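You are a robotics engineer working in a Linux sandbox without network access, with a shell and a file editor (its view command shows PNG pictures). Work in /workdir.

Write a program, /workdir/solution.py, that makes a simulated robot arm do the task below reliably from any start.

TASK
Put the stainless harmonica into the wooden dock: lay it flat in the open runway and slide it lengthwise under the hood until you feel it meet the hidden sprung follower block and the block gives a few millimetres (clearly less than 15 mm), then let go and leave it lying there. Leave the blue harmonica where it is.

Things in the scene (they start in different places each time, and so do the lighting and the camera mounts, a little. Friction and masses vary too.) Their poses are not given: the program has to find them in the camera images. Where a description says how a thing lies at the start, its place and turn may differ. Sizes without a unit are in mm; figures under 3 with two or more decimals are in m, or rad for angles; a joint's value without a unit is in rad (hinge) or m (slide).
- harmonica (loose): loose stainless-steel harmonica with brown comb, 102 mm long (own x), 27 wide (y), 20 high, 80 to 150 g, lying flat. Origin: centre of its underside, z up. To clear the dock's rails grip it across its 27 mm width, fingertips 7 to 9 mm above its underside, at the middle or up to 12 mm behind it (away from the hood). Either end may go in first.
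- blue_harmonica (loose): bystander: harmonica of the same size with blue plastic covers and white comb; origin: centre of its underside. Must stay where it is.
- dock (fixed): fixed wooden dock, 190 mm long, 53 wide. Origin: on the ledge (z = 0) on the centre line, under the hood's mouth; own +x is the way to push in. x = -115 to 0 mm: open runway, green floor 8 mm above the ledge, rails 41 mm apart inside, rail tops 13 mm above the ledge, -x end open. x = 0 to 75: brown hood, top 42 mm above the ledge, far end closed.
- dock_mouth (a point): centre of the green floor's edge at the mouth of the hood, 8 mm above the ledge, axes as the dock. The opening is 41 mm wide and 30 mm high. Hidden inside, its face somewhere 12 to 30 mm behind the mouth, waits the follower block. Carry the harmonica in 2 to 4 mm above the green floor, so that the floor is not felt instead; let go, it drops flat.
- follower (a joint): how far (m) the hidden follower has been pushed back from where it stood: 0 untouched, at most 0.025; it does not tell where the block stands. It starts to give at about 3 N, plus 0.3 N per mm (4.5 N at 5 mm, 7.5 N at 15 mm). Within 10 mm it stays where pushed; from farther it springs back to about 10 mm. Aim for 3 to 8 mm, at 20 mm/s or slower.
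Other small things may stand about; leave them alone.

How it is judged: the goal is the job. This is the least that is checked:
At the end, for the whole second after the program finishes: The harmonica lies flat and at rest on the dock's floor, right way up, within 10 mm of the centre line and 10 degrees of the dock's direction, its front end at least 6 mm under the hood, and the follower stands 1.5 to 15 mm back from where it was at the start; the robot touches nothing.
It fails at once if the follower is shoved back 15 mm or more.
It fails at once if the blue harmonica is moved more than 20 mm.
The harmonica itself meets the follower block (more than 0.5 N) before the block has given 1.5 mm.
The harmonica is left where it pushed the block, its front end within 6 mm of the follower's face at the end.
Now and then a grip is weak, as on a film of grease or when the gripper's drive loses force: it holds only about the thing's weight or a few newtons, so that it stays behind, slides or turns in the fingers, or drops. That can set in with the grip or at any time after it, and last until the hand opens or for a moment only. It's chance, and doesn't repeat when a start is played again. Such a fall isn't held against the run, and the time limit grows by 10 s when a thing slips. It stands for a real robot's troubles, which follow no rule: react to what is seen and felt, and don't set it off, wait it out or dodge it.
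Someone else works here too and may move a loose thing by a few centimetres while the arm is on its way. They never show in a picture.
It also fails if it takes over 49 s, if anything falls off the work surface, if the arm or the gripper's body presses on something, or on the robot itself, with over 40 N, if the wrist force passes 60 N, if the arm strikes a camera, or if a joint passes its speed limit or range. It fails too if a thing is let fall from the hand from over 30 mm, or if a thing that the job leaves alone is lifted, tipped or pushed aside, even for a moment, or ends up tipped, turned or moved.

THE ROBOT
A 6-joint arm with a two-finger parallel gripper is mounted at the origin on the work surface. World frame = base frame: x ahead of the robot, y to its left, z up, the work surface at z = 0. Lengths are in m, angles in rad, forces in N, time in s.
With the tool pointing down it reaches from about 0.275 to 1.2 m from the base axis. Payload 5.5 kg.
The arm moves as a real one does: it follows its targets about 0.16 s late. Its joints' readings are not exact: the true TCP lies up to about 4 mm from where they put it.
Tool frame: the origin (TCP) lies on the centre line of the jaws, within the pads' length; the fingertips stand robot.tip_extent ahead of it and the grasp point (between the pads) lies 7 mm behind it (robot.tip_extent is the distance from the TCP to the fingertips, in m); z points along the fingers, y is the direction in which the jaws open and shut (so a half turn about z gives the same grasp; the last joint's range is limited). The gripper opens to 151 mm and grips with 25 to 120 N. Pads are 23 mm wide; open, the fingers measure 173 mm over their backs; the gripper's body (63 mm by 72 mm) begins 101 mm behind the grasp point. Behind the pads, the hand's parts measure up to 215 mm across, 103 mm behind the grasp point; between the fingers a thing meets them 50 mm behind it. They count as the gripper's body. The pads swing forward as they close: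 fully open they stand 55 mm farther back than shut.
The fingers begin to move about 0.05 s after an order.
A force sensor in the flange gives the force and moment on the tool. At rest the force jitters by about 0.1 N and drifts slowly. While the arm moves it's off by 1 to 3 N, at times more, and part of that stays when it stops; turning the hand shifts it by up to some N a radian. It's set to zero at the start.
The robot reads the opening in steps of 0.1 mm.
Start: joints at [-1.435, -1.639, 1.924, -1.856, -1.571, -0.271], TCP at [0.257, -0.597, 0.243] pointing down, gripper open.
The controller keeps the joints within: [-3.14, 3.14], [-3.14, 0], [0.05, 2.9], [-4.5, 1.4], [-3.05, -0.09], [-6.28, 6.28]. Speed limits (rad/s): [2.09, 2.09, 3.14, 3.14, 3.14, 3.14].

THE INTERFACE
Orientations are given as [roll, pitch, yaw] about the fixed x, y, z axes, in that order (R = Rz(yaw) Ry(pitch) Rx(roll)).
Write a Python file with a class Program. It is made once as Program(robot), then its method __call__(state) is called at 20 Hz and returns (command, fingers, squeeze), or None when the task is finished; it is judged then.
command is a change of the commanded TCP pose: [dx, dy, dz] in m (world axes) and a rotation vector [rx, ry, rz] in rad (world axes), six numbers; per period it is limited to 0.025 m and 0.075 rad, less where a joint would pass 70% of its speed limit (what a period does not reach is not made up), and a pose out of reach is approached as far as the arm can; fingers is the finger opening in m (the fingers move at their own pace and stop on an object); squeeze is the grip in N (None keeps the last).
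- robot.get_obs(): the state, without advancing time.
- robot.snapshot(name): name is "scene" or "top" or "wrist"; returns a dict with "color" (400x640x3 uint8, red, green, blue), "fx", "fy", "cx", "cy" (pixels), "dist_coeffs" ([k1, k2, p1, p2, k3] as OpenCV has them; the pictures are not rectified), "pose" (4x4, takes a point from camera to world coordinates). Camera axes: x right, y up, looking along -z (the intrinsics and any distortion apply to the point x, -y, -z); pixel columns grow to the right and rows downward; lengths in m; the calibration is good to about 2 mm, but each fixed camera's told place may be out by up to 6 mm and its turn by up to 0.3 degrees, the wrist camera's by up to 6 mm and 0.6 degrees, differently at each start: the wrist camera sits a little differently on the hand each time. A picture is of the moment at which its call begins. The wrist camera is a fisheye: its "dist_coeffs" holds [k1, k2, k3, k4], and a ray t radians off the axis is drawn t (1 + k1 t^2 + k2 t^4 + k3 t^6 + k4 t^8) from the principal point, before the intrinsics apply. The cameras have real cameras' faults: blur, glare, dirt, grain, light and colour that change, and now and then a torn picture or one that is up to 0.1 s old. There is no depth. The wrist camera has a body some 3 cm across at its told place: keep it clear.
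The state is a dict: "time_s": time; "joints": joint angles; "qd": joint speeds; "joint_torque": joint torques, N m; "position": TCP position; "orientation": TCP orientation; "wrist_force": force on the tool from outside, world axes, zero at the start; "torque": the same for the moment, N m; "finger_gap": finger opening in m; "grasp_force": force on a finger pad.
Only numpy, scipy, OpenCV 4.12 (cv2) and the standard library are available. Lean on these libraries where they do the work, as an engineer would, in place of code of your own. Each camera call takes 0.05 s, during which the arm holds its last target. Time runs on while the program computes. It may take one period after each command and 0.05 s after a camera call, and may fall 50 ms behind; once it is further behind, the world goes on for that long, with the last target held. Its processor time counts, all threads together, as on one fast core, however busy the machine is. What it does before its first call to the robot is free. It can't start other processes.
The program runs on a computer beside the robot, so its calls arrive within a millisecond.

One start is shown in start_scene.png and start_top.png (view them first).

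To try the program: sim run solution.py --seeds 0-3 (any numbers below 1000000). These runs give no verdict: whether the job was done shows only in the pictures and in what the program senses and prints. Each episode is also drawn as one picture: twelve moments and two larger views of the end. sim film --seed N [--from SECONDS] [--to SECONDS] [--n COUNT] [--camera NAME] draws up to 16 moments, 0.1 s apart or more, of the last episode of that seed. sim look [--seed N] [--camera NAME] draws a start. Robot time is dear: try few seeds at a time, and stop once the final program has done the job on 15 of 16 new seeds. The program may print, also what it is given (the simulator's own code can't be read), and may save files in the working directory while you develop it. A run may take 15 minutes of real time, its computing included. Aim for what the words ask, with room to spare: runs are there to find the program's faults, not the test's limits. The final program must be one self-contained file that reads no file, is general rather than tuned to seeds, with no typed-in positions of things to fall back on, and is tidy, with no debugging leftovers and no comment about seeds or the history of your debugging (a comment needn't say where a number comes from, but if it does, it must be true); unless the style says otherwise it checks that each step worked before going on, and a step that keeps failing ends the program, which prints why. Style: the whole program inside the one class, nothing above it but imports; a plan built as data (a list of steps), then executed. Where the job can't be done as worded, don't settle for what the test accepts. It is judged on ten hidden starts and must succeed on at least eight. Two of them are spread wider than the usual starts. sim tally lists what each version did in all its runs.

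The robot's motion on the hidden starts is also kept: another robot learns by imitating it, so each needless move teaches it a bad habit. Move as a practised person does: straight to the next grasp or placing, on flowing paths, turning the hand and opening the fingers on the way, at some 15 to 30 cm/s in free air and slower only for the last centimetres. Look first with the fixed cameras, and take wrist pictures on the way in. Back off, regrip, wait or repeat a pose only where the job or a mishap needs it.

View /workdir/start_scene.png

View /workdir/start_top.png

```bash
cd /workdir; ls -la; sim --help; sim run --help; sim look --help; sim film --help; nproc; python3 -c "import cv2,scipy,numpy;print(cv2.__version__,scipy.__version__,numpy.__version__)"
```

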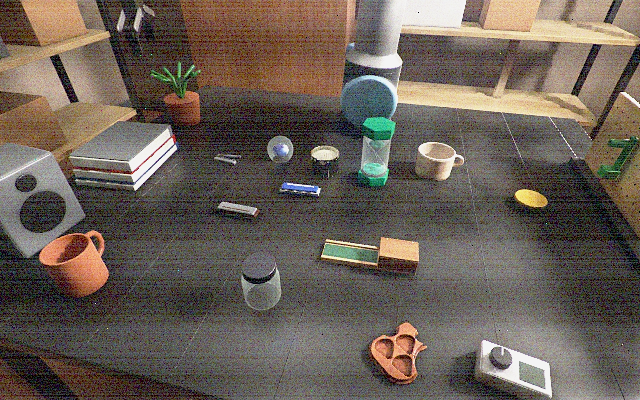

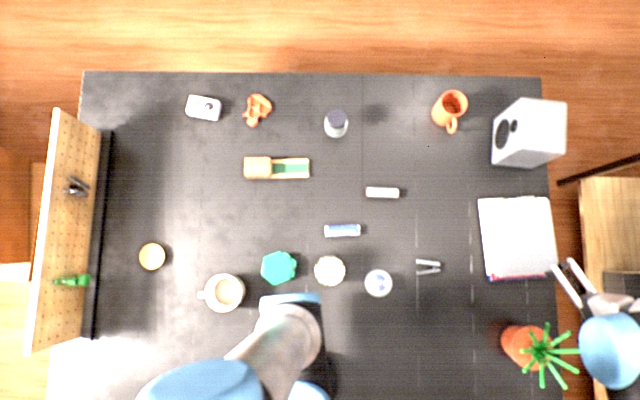

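```text
total 1004
drwxr-xr-x  3 agent agent   4096 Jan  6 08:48 .
drwxr-xr-x 23 root  root    4096 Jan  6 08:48 ..
drwxr-xr-x  2 agent agent   4096 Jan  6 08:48 pics
-rw-r--r--  1 agent agent 642315 Jan  1  1970 start_scene.png
-rw-r--r--  1 agent agent 369774 Jan  1  1970 start_top.png
usage: sim [-h] {run,look,film,tally} ...

positional arguments:
  {run,look,film,tally}

options:
  -h, --help            show this help message and exit
usage: sim run [-h] [--seeds SEEDS] [--film] program

positional arguments:
  program

options:
  -h, --help     show this help message and exit
  --seeds SEEDS
  --film
usage: sim look [-h] [--seed SEED] [--camera CAMERA]

options:
  -h, --help       show this help message and exit
  --seed SEED
  --camera CAMERA
usage: sim film [-h] [--seed SEED] [--from START] [--to STOP] [--n N]
                [--camera CAMERA]

options:
  -h, --help       show this help message and exit
  --seed SEED
  --from START
  --to STOP
  --n N
  --camera CAMERA
4
4.12.0 1.16.1 2.3.5
```

```bash
cd /workdir; mkdir -p d; cat > probe.py <<'E'
import numpy as np, pickle, time, os
class Program:
    def __init__(s, robot):
        s.r=robot
        print([a for a in dir(robot) if not a.startswith('_')], robot.tip_extent)
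    def __call__(s, st):
        d={'st':st}
        for n in ('scene','top','wrist'):
            d[n]=[s.r.snapshot(n) for i in range(3 if n!='wrist' else 1)]
        k=len([f for f in os.listdir('d') if f.startswith('p')])
        pickle.dump(d,open('d/p%d.pk'%k,'wb'))
        if k==0:
            print(st)
        for n in ('scene','top','wrist'):
            if k<2: print(n,{a:b for a,b in d[n][0].items() if a!='color'})
        return None
E
sim run probe.py --seeds 0-1; ls d pics; sim tally
```

```text
seed 0: ran (1.65 s)
  peaks (forces smoothed over 0.04 s; joint_speed as a share of its limit): {'wrist_N': 0.05, 'joint_speed': 0.0}
  printed:
    ['PlanningError', 'get_obs', 'snapshot', 'tip_extent'] 0.011
    scene {'fx': 344.6666666666667, 'fy': 344.6666666666667, 'cx': 319.5, 'cy': 199.5, 'dist_coeffs': array([-0.,  0.,  0.,  0.,  0.]), 'pose': array([[-0.2675214 , -0.62033474,  0.73730394,  1.12345459],
           [ 0.96352401, -0.17804881,  0.19980014,  0.12088774],
           [ 0.00733312,  0.76386087,  0.64533929,  0.56136678],
           [ 0.        ,  0.        ,  0.        ,  1.        ]])}
    top {'fx': 390.05, 'fy': 389.66, 'cx': 321.43, 'cy': 200.47, 'dist_coeffs': array([-5.334e-02,  6.130e-02,  9.000e-05,  2.300e-04, -2.032e-02]), 'pose': array([[-0.00731531,  0.98795298, -0.15458134,  0.35604841],
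           [-0.99997159, -0.00694623,  0.0029276 , -0.05429131],
           [ 0.00181857,  0.15459836,  0.98797573,  1.16761898],
           [ 0.        ,  0.        ,  0.        ,  1.        ]])}
    wrist {'fx': 246.16, 'fy': 246.18400000000003, 'cx': 312.924, 'cy': 212.57600000000002, 'dist_coeffs': array([-0.02315,  0.0018 , -0.00017, -0.00064]), 'pose': array([[-9.18882102e-01,  3.74791455e-01,  1.23235740e-01,
             2.81400528e-01],
           [-3.94532225e-01, -8.72965392e-01, -2.86837494e-01,
            -6.78675734e-01],
           [ 7.62945983e-05, -3.12190310e-01,  9.50019581e-01,
             4.55672092e-01],
           [ 0.00000000e+00,  0.00000000e+00,  0.00000000e+00,
             1.00000000e+00]])}
seed 1: ran (1.65 s)
  peaks (forces smoothed over 0.04 s; joint_speed as a share of its limit): {'wrist_N': 0.05, 'joint_speed': 0.0}
  printed:
    ['PlanningError', 'get_obs', 'snapshot', 'tip_extent'] 0.011
    {'time_s': 0.0, 'joints': array([-1.43499853, -1.63869592,  1.92420148, -1.85630591, -1.57079824,
           -0.27099568]), 'qd': array([-0.00082634,  0.00069359, -0.00316247, -0.00027234,  0.00397443,
            0.00277593]), 'joint_torque': array([ 1.37811171e-02, -4.05868994e+01, -4.71551382e+01, -4.52940478e+00,
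            3.40561591e-03,  1.23497446e-02]), 'position': array([ 0.2571859 , -0.59697459,  0.24300804]), 'orientation': array([ 3.14158973e+00, -3.36435876e-06, -1.16400285e+00]), 'wrist_force': array([0., 0., 0.]), 'torque': array([0.01489529, 0.00992962, 0.00561271]), 'grasp_force': 0.0, 'finger_gap': 0.15075}
    scene {'fx': 344.6666666666667, 'fy': 344.6666666666667, 'cx': 319.5, 'cy': 199.5, 'dist_coeffs': array([-0.,  0.,  0.,  0.,  0.]), 'pose': array([[-0.22005527, -0.60831908,  0.76257693,  1.12624802],
           [ 0.97545692, -0.14340332,  0.16709063,  0.09947397],
           [ 0.00771165,  0.78063012,  0.62494572,  0.52299221],
           [ 0.        ,  0.        ,  0.        ,  1.        ]])}
    top {'fx': 390.05, 'fy': 389.66, 'cx': 321.43, 'cy': 200.47, 'dist_coeffs': array([-5.334e-02,  6.130e-02,  9.000e-05,  2.300e-04, -2.032e-02]), 'pose': array([[-1.99268001e-02,  9.86388934e-01, -1.63217014e-01,
             3.38542390e-01],
           [-9.99793255e-01, -2.03199460e-02, -7.39442575e-04,
            -4.37187658e-02],
           [-4.04593889e-03,  1.63168535e-01,  9.86589915e-01,
             1.18867838e+00],
           [ 0.00000000e+00,  0.00000000e+00,  0.00000000e+00,
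             1.00000000e+00]])}
    wrist {'fx': 246.16, 'fy': 246.18400000000003, 'cx': 312.924, 'cy': 212.57600000000002, 'dist_coeffs': array([-0.02315,  0.0018 , -0.00017, -0.00064]), 'pose': array([[-9.18882102e-01,  3.74791455e-01,  1.23235740e-01,
             2.81397924e-01],
           [-3.94532225e-01, -8.72965392e-01, -2.86837494e-01,
            -6.78677115e-01],
           [ 7.62945983e-05, -3.12190310e-01,  9.50019581e-01,
             4.55680144e-01],
           [ 0.00000000e+00,  0.00000000e+00,  0.00000000e+00,
             1.00000000e+00]])}
2 run
d:
p0.pk
p1.pk

pics:
version 1, probe.py: 2 runs, on seeds 0-1; peak wrist force 0 N, highest fall 0 mm, largest shift of a thing to be left alone 0 mm
The program as it stands hasn't run.
```

```bash
cd /workdir; sim run probe.py --seeds 2-11 | grep -v -e peaks -e printed -e Planning; ls pics; cat > m.py <<'E'
import pickle,cv2,numpy as np
D=[pickle.load(open(f'd/p{i}.pk','rb')) for i in range(12)]
for n in ('top','scene'):
  for h in (0,1):
    im=[d[n][0]['color'] for d in D[h*6:h*6+6]]
    cv2.imwrite(f'm_{n}{h}.png',np.vstack([np.hstack(im[i:i+2]) for i in (0,2,4)])[...,::-1])
cv2.imwrite('m_w.png',np.hstack([d['wrist'][0]['color'] for d in D[:2]])[...,::-1])
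E
python3 m.py; sim look --seed 3 --camera top
```

View /workdir/m_top0.png

View /workdir/m_top1.png

View /workdir/m_scene0.png

View /workdir/m_scene1.png

View /workdir/m_w.png

```text
seed 2: ran (1.65 s)
seed 3: ran (1.65 s)
seed 4: ran (1.65 s)
seed 5: ran (1.65 s)
seed 6: ran (1.65 s)
seed 7: ran (1.65 s)
seed 8: ran (1.65 s)
seed 9: ran (1.65 s)
seed 10: ran (1.65 s)
seed 11: ran (1.65 s)
10 run
picture: /workdir/pics/look_1.png
```

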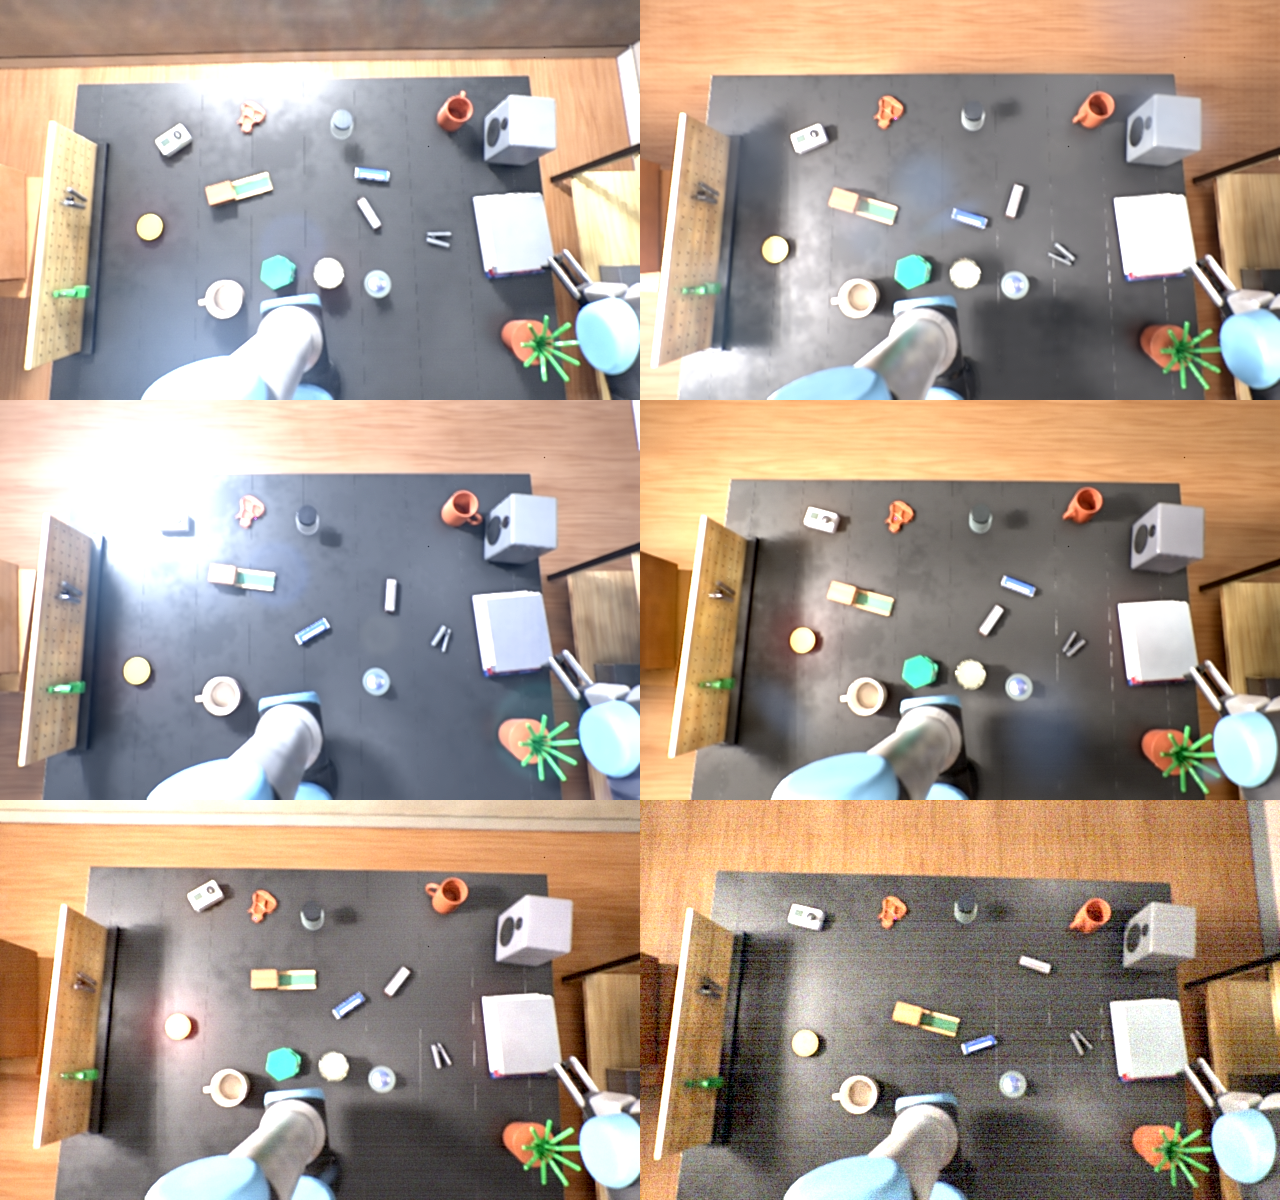

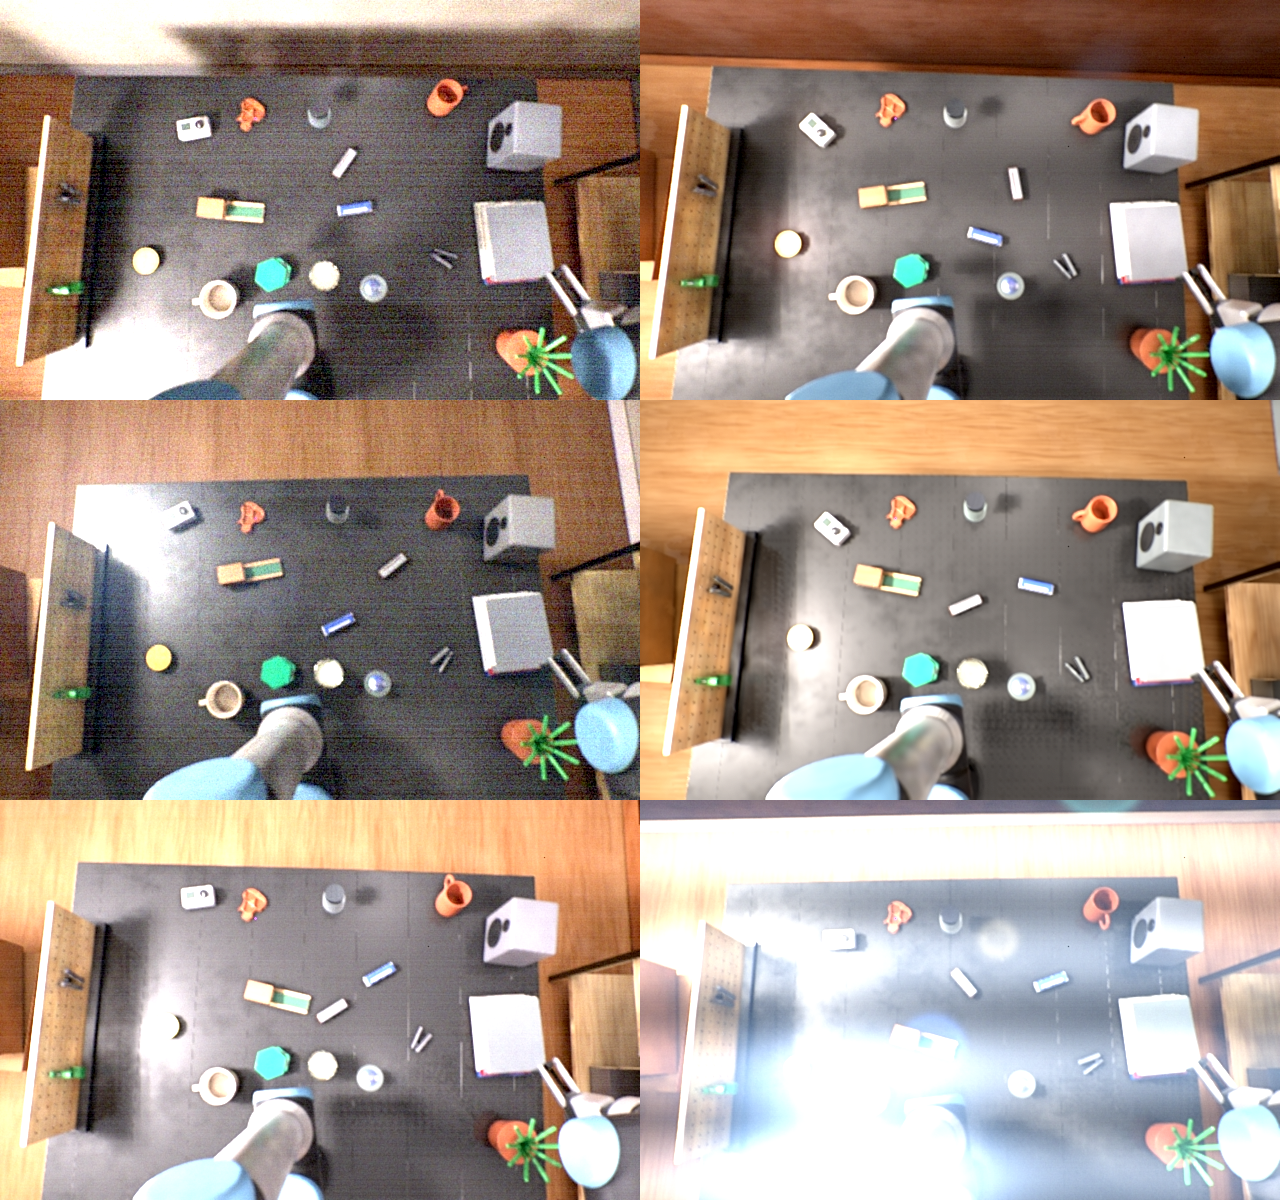

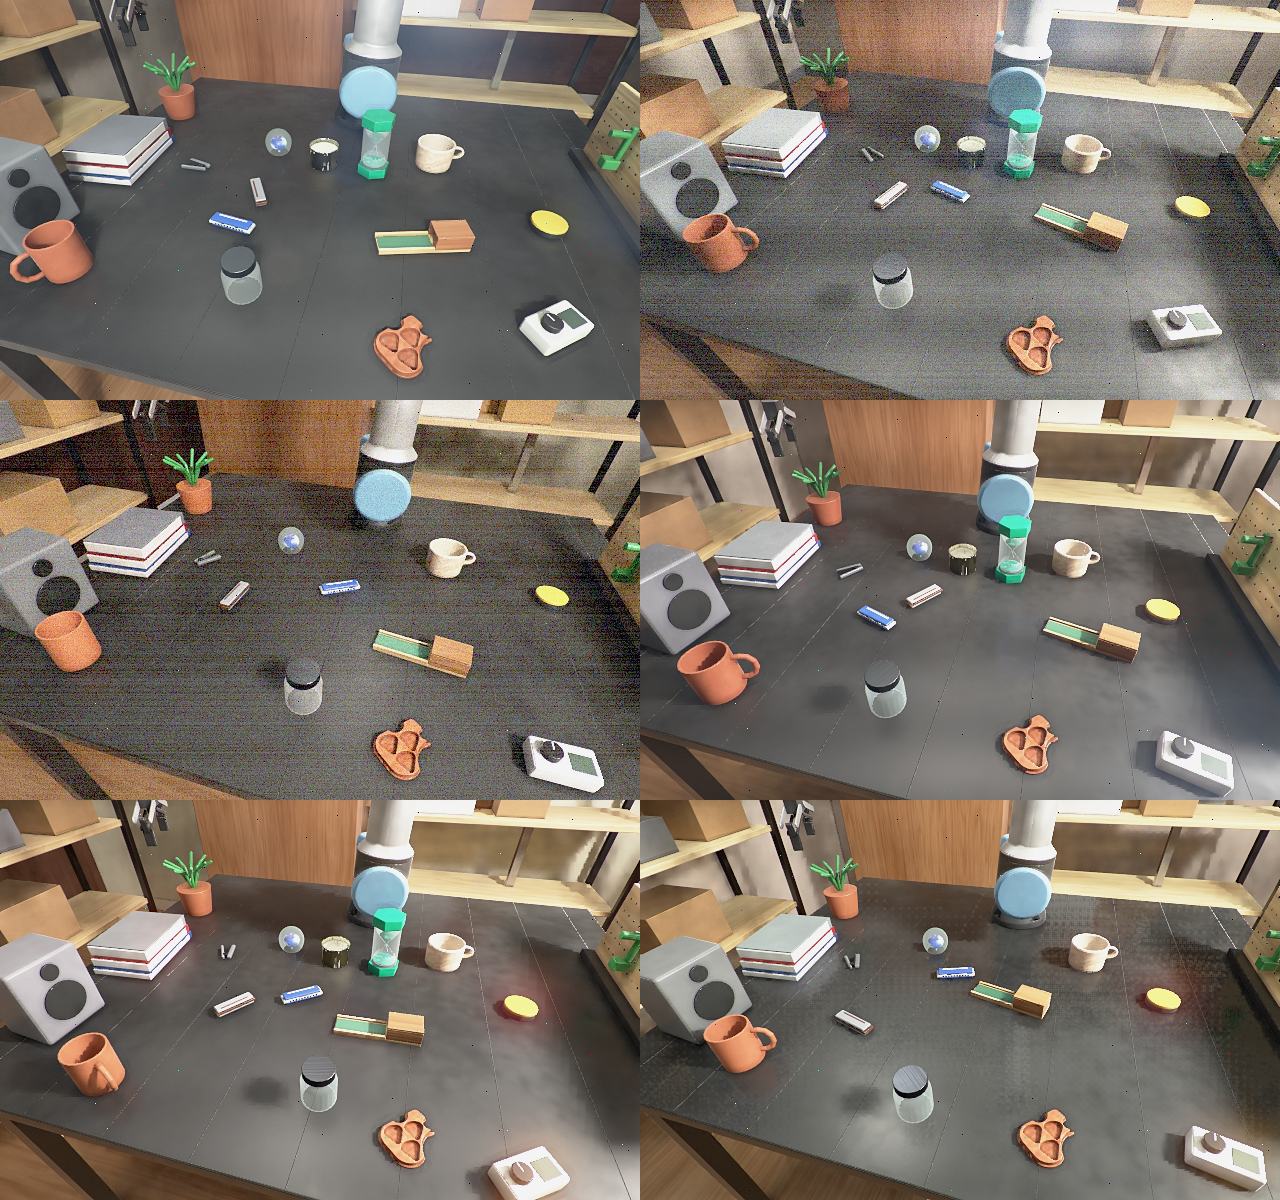

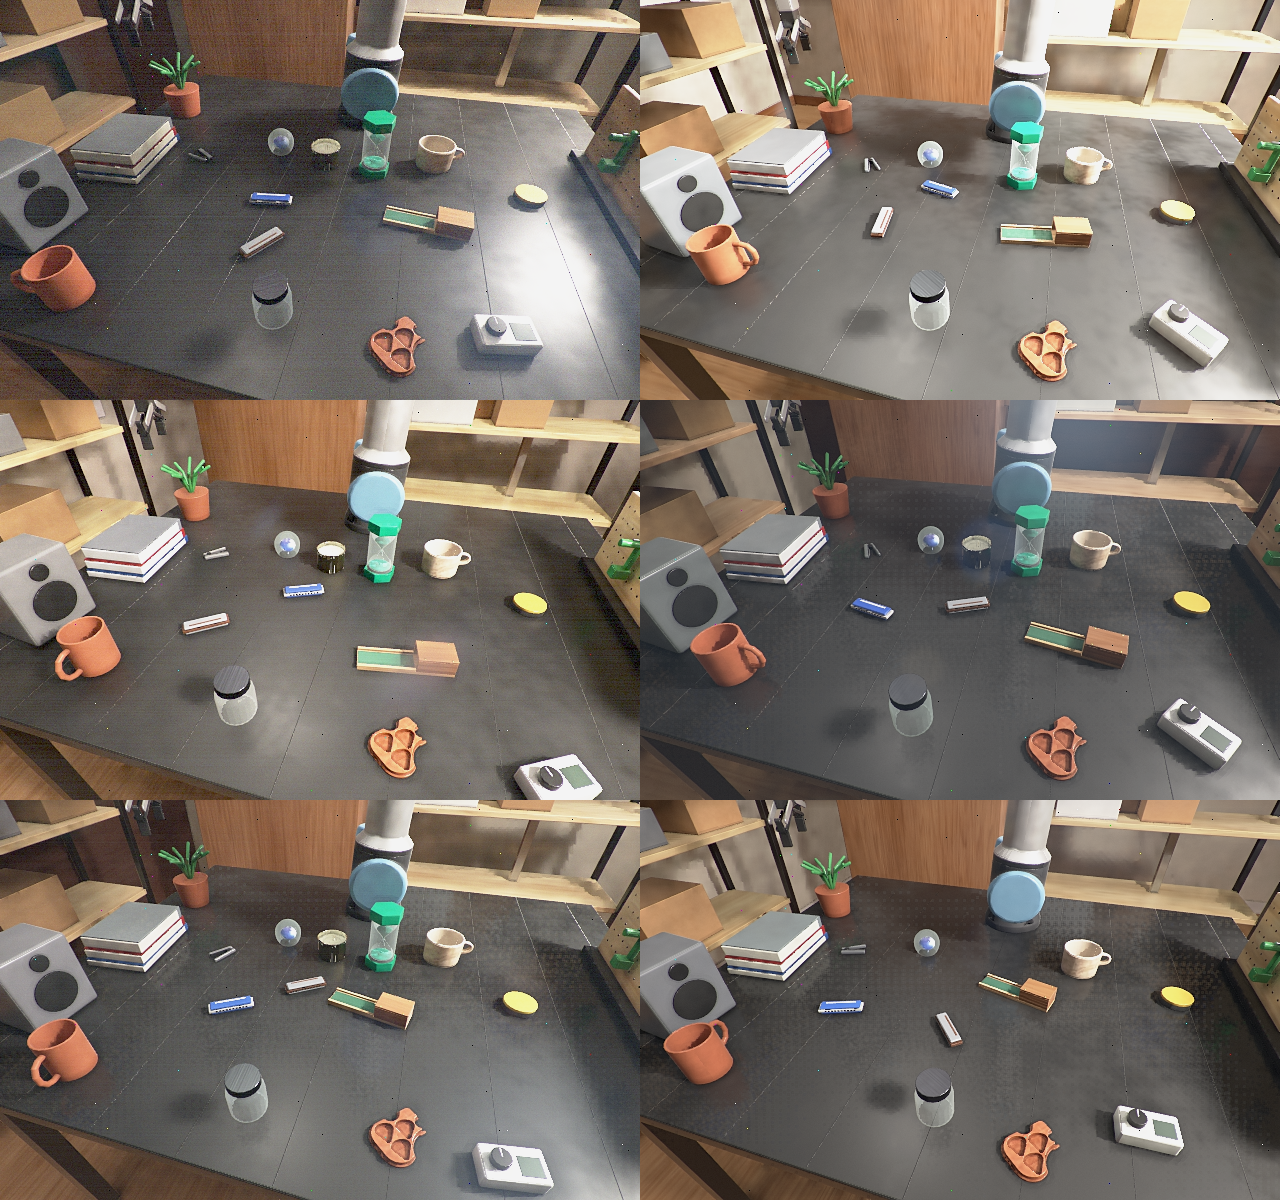

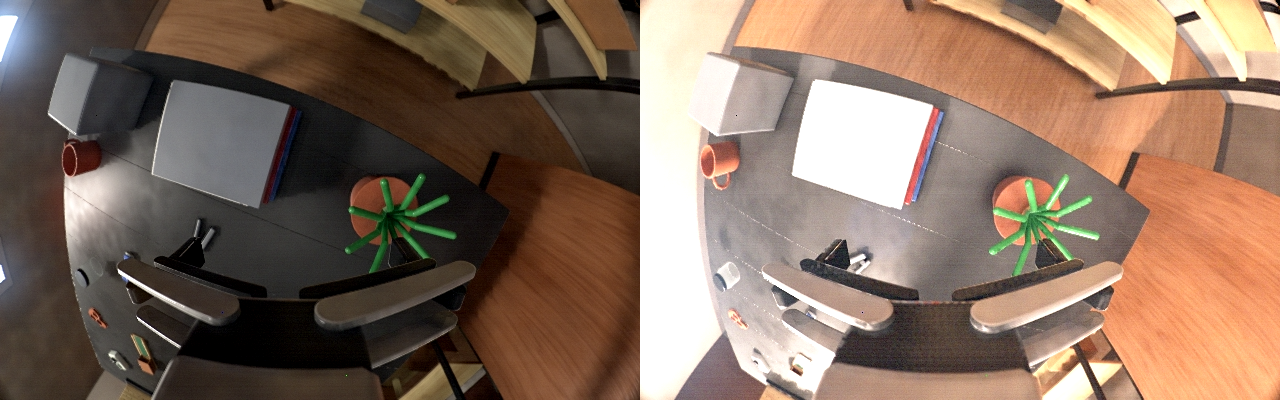

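```bash
cd /workdir; cat > u.py <<'E'
import pickle,cv2,numpy as np
def proj(s,P):
    T=s['pose'];c=(np.asarray(P)-T[:3,3])@T[:3,:3]*[1,-1,-1];k=s['dist_coeffs']
    if len(k)==4:
        r=np.hypot(c[...,0],c[...,1])+1e-9;t=np.arctan2(r,c[...,2]);q=t*t
        f=t*(1+q*(k[0]+q*(k[1]+q*(k[2]+q*k[3]))))/r;x=c[...,0]*f;y=c[...,1]*f
    else:
        x=c[...,0]/c[...,2];y=c[...,1]/c[...,2];q=x*x+y*y;f=1+q*(k[0]+q*(k[1]+q*k[4]));x,y=x*f,y*f
    return np.stack([x*s['fx']+s['cx'],y*s['fy']+s['cy']],-1)
def ortho(s,x0,x1,y0,y1,z,res):
    X,Y=np.meshgrid(np.arange(x0,x1,res),np.arange(y0,y1,res),indexing='ij')
    uv=proj(s,np.stack([X,Y,X*0+z],-1)).astype('f4')
    return cv2.remap(s['color'],uv,None,cv2.INTER_CUBIC)
E
cat > m.py <<'E'
from u import *
D=[pickle.load(open(f'd/p{i}.pk','rb')) for i in range(12)]
rows=[]
for i in (0,1,3,9,11):
    rows.append(np.hstack([ortho(D[i][n][0],.3,.75,-.4,.35,.015,.001) for n in('scene','top')]))
cv2.imwrite('a.png',np.vstack(rows[:4])[...,::-1])
cv2.imwrite('b.png',cv2.resize(D[0]['scene'][0]['color'][165:270,195:490,::-1],None,fx=5,fy=5,interpolation=cv2.INTER_CUBIC))
print([[round(float(a['color'].mean())) for a in d['top']] for d in D])
print([d['scene'][0]['pose'][:3,3].round(2) for d in D])
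E
python3 m.py
```

View /workdir/a.png

View /workdir/b.png

```text
[[169, 169, 169], [156, 130, 156], [171, 194, 180], [140, 143, 153], [148, 148, 119], [134, 135, 149], [126, 127, 129], [113, 105, 107], [122, 207, 207], [148, 153, 140], [164, 163, 164], [216, 233, 238]]
[array([1.13, 0.1 , 0.52]), array([1.12, 0.12, 0.56]), array([1.13, 0.11, 0.55]), array([1.14, 0.14, 0.55]), array([1.14, 0.11, 0.55]), array([1.14, 0.13, 0.55]), array([1.13, 0.12, 0.55]), array([1.16, 0.12, 0.52]), array([1.13, 0.13, 0.53]), array([1.12, 0.1 , 0.52]), array([1.13, 0.13, 0.55]), array([1.12, 0.14, 0.55])]
```

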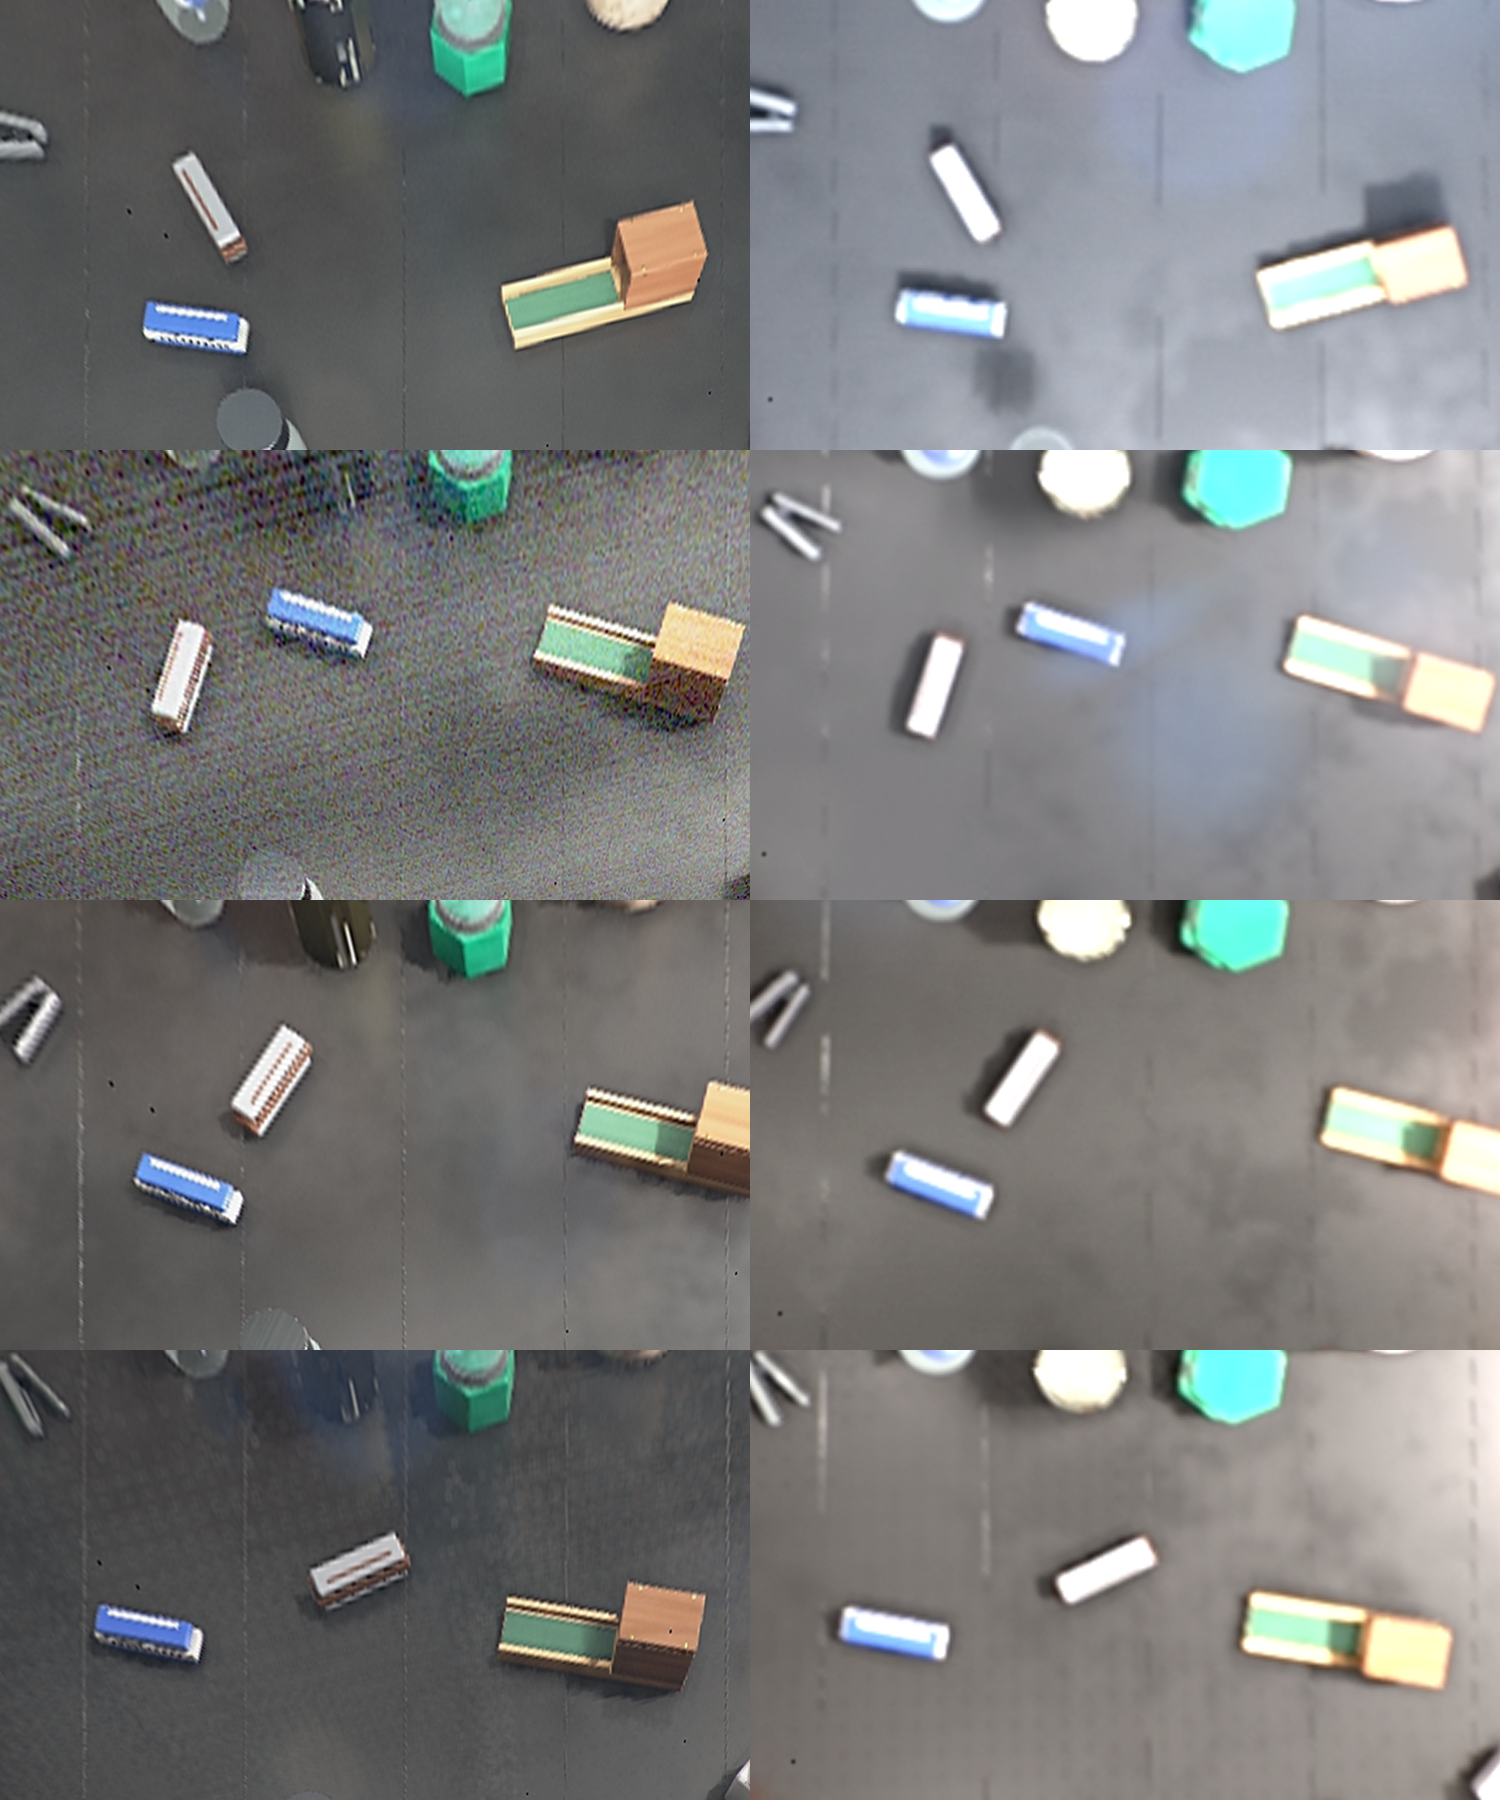

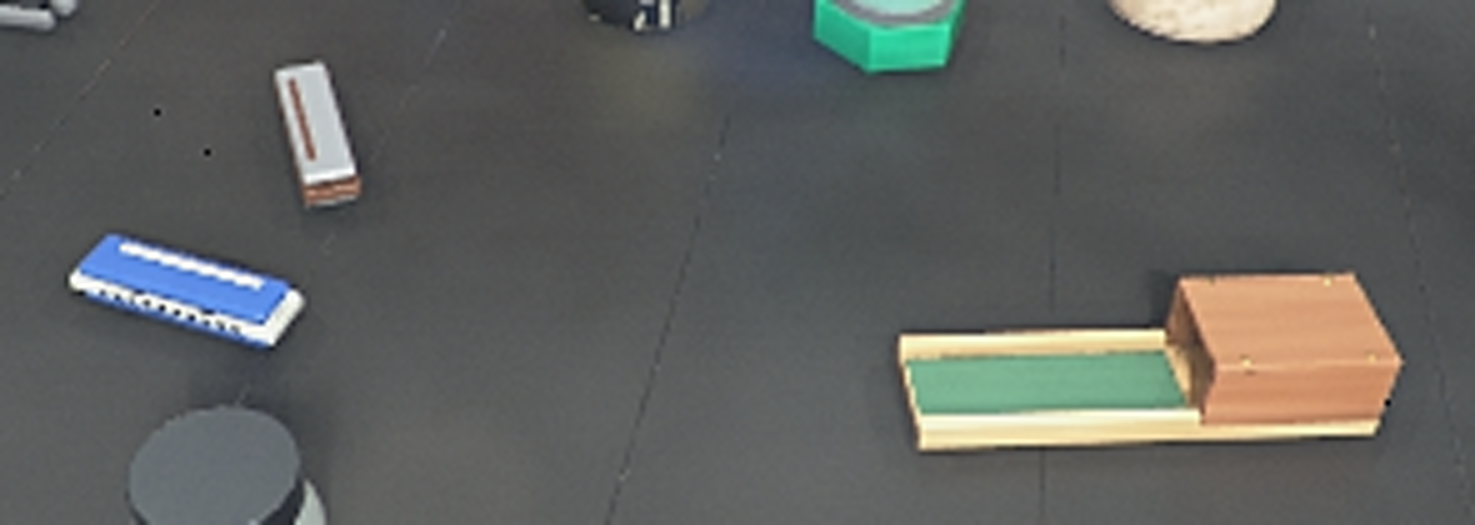

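```bash
cd /workdir; cat > probe2.py <<'E'
import numpy as np, pickle
from scipy.spatial.transform import Rotation as Ro
class Program:
    def __init__(s, robot):
        s.r=robot; s.g=None; s.log=[]; s.pics=[]; s.f=0.151
    def __call__(s, st):
        s.st=st; s.log.append(st)
        if s.g is None:
            s.p=np.r_[st['position'],st['orientation'][2]]; s.g=s.run()
        try: d=next(s.g)
        except StopIteration:
            pickle.dump((s.log,s.pics),open('d/w0.pk','wb')); return None
        s.p=s.p+d
        return [*d[:3],0,0,d[3]],s.f,60
    def go(s,t,T,w=6,pic=True):
        a=s.p.copy();n=int(T*20)
        for i in range(1,n+1):
            u=i/n;u=u*u*(3-2*u)
            yield a+(np.array(t)-a)*u-s.p
        for i in range(w): yield np.zeros(4)
        if pic:
            s.pics.append((s.st,s.r.snapshot('wrist'),s.r.snapshot('scene')))
            print(round(s.st['time_s'],2),s.st['position'].round(4),s.p.round(4),s.st['wrist_force'].round(2),s.st['finger_gap'],s.st['grasp_force'])
    def run(s):
        y=np.radians(29.5);h=np.array([.498,-.189])-.008*np.array([np.cos(y),np.sin(y)])
        s.f=.06
        yield from s.go([*h,.2,y],2.5)
        yield from s.go([*h,.1,y],1)
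        yield from s.go([*h,.05,y],.6)
        yield from s.go([*h,.019,y],.6)
        s.f=0.0
        yield from s.go([*h,.019,y],.6)
        yield from s.go([*h,.05,y],.6)
        y=np.radians(103);e=np.array([np.cos(y),np.sin(y)]);m=np.array([.574,.225])
        yield from s.go([*(m-e*.2),.05,y],1.5)
        yield from s.go([*(m-e*.12),.05,y],.8)
        yield from s.go([*(m-e*.075),.045,y],.8)
        yield from s.go([*(m-e*.075),.031,y],.8)
        yield from s.go([*(m-e*.055),.031,y],1)
        for i in range(80):
            yield np.r_[e*.0005,0,0]
            if i==3:f0=s.st['wrist_force']
            if i>3 and np.linalg.norm(s.st['wrist_force']-f0)>4.2:break
        yield from s.go(s.p,.1)
        s.f=.04
        yield from s.go(s.p,.4)
        yield from s.go(s.p+[0,0,.06,0],.6)
E
sim run probe2.py --seeds 0; cat > m.py <<'E'
from u import *
L,P=pickle.load(open('d/w0.pk','rb'))
im=[p[1]['color'] for p in P]
cv2.imwrite('a.png',np.vstack([np.hstack(im[i:i+3]) for i in (0,3,6,9)])[...,::-1])
for s in L[::2]: print(round(s['time_s'],2),s['position'].round(4),s['wrist_force'].round(2),s['torque'].round(3),s['finger_gap'],round(s['grasp_force'],1))
E
python3 m.py
```

View /workdir/a.png

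```text
seed 0: stopped at 5.95 s: the force at the wrist passed 60 N (5.95 s)
  peaks (forces smoothed over 0.04 s; joint_speed as a share of its limit): {'wrist_N': 60.65, 'joint_speed': 0.22}
  printed:
    2.8 [ 0.491  -0.1931  0.2   ] [ 0.491  -0.1929  0.2     0.5149] [-7.67 -6.01 -0.6 ] 0.06 0.0
    4.2 [ 0.491  -0.1929  0.1002] [ 0.491  -0.1929  0.1     0.5149] [-7.71 -5.1   0.28] 0.06 0.0
    5.2 [ 0.491  -0.1929  0.0502] [ 0.491  -0.1929  0.05    0.5149] [-8.32 -6.11  0.1 ] 0.06 0.0
seed 0 drawn, picture: /workdir/pics/film_13_0.png
1 run
Traceback (most recent call last):
  File "/workdir/m.py", line 2, in <module>
    L,P=pickle.load(open('d/w0.pk','rb'))
                    ~~~~^^^^^^^^^^^^^^^^
FileNotFoundError: [Errno 2] No such file or directory: 'd/w0.pk'
```

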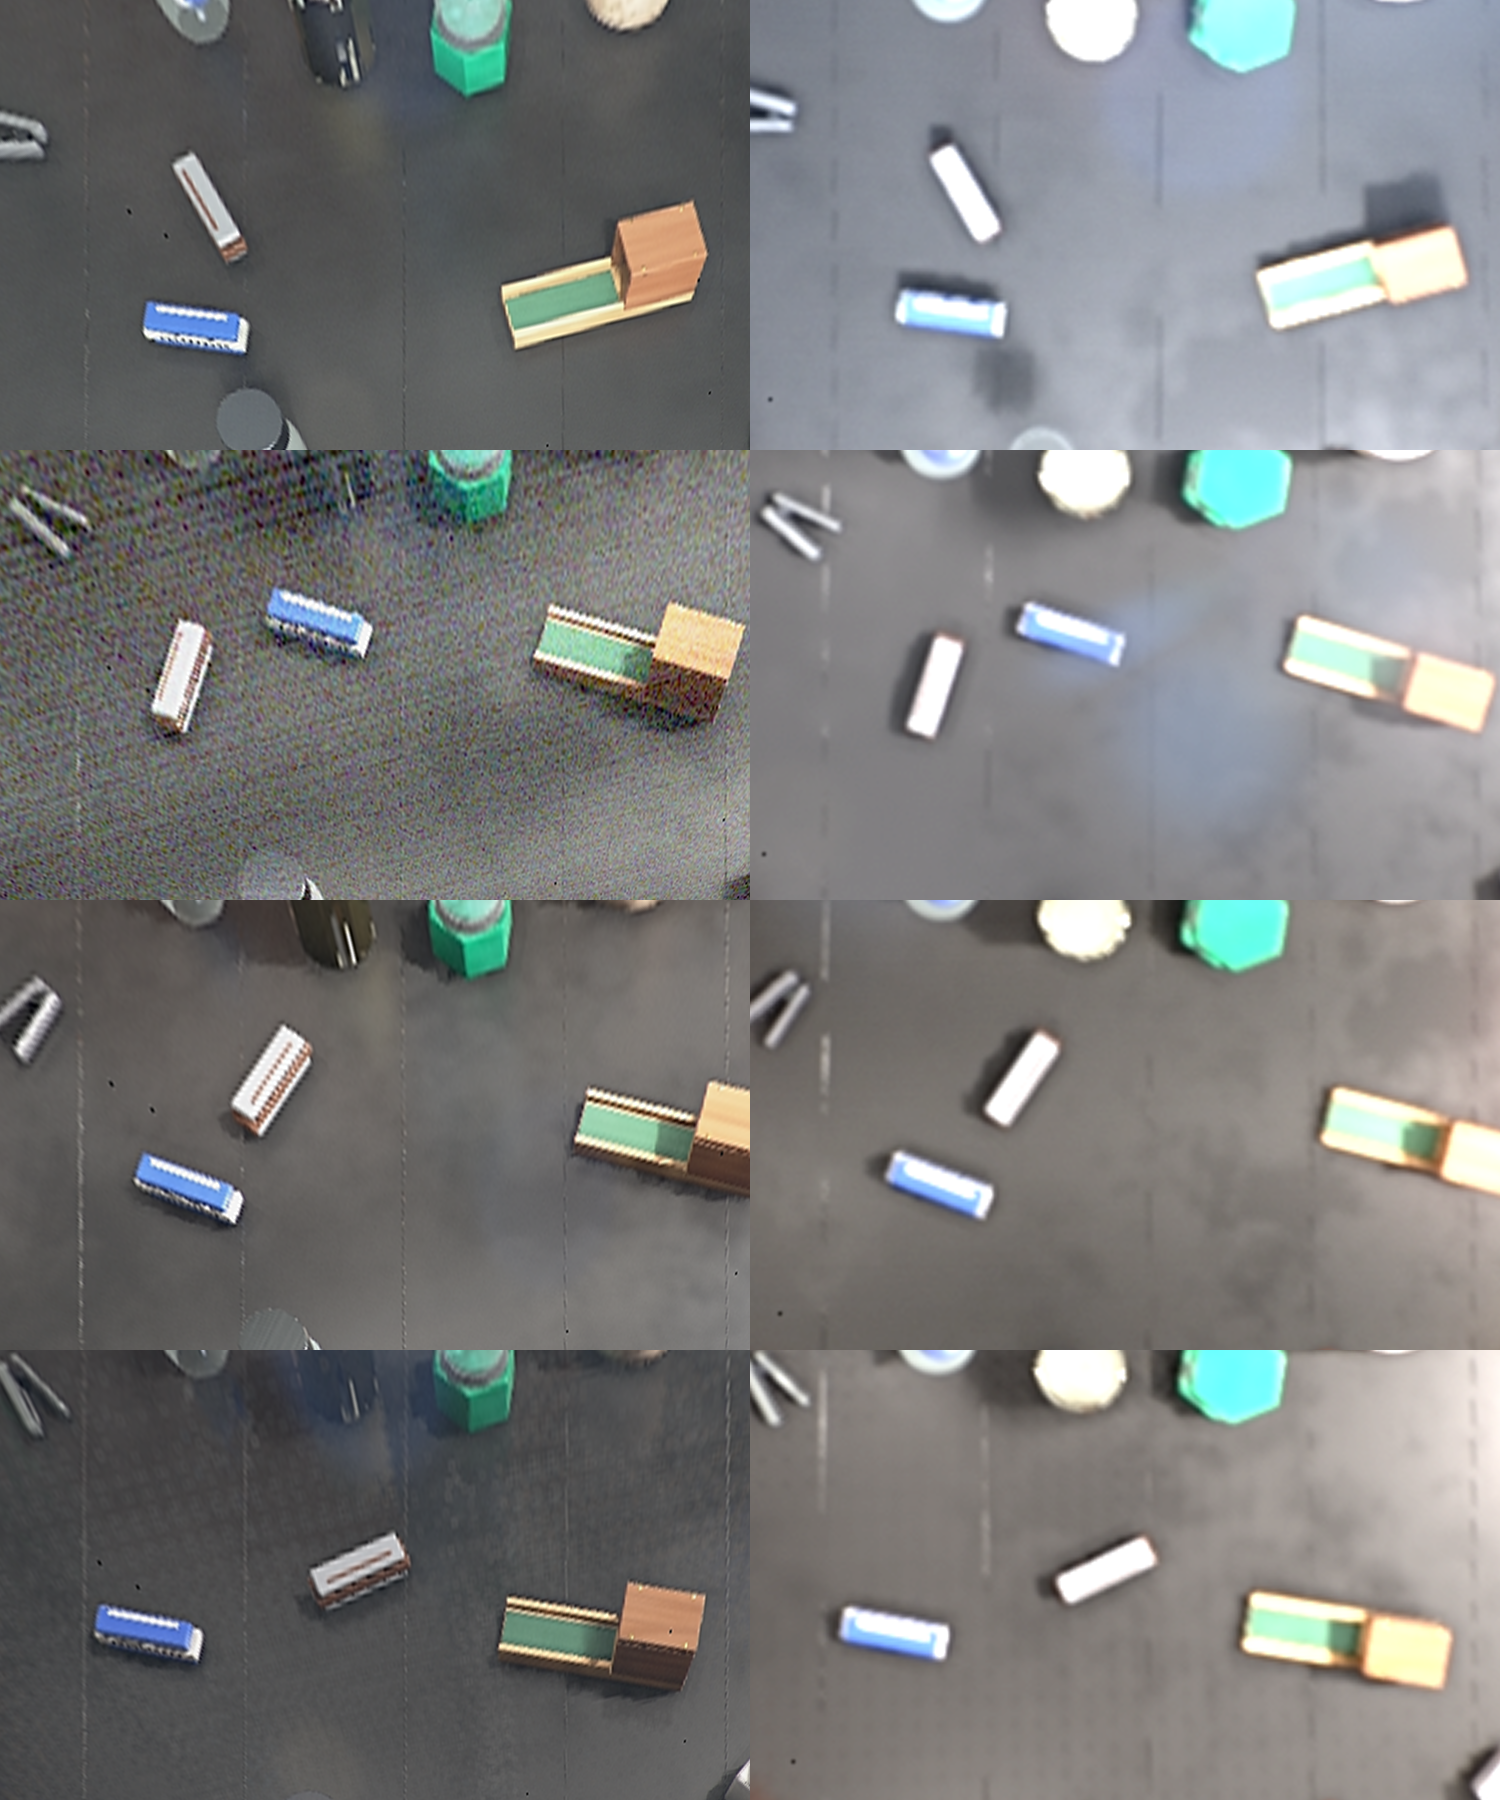

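View /workdir/pics/film_13_0.png

```bash
cd /workdir; sim film --seed 0 --camera wrist --n 12 --from 1 --to 6
```

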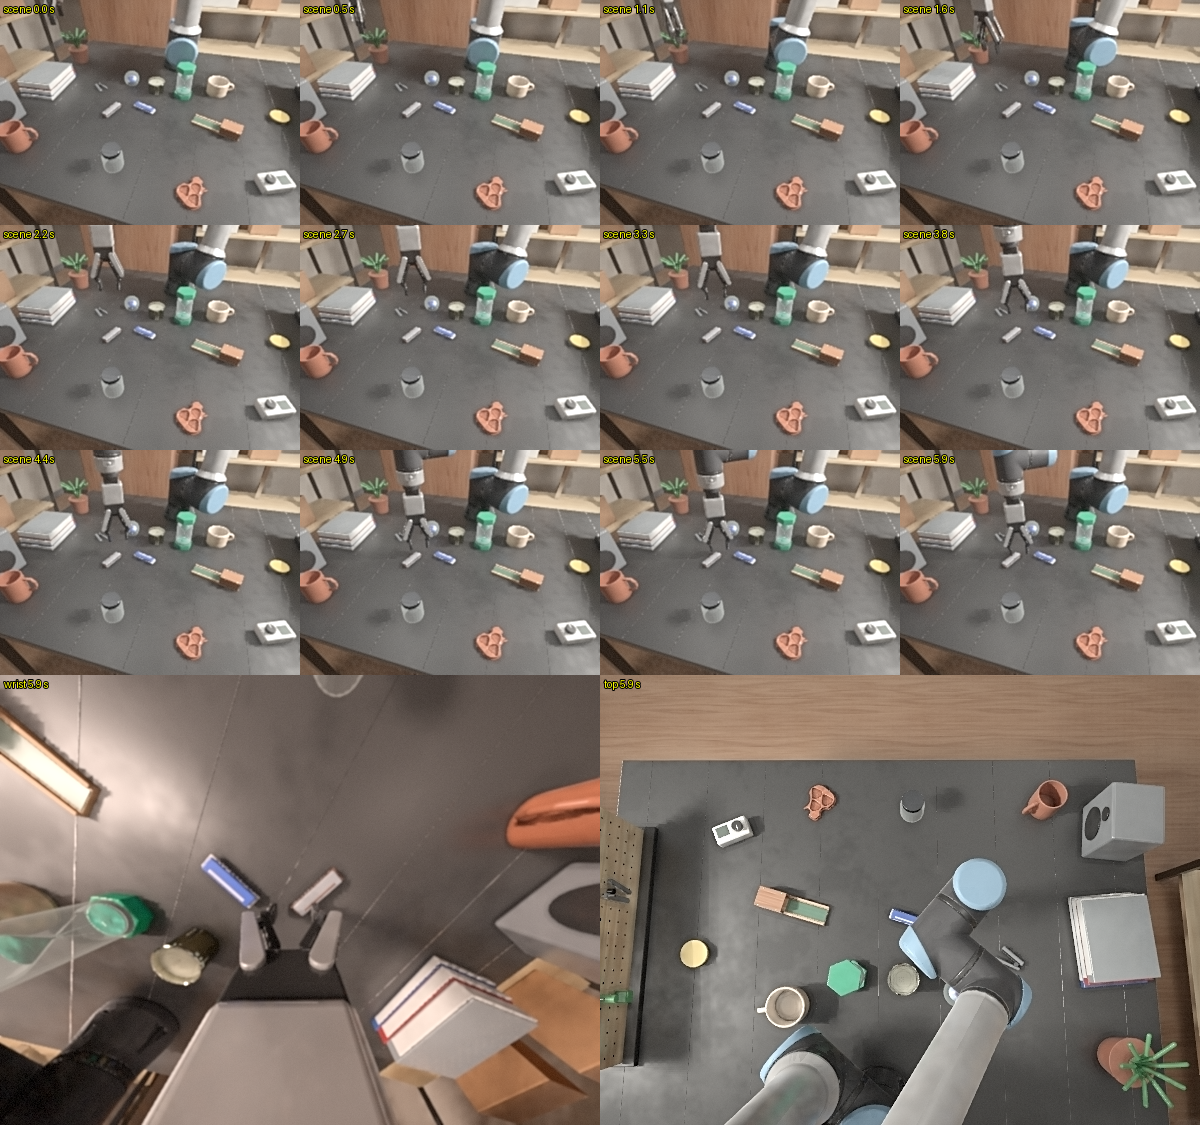

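```text
picture: /workdir/pics/part_0_0.png
```

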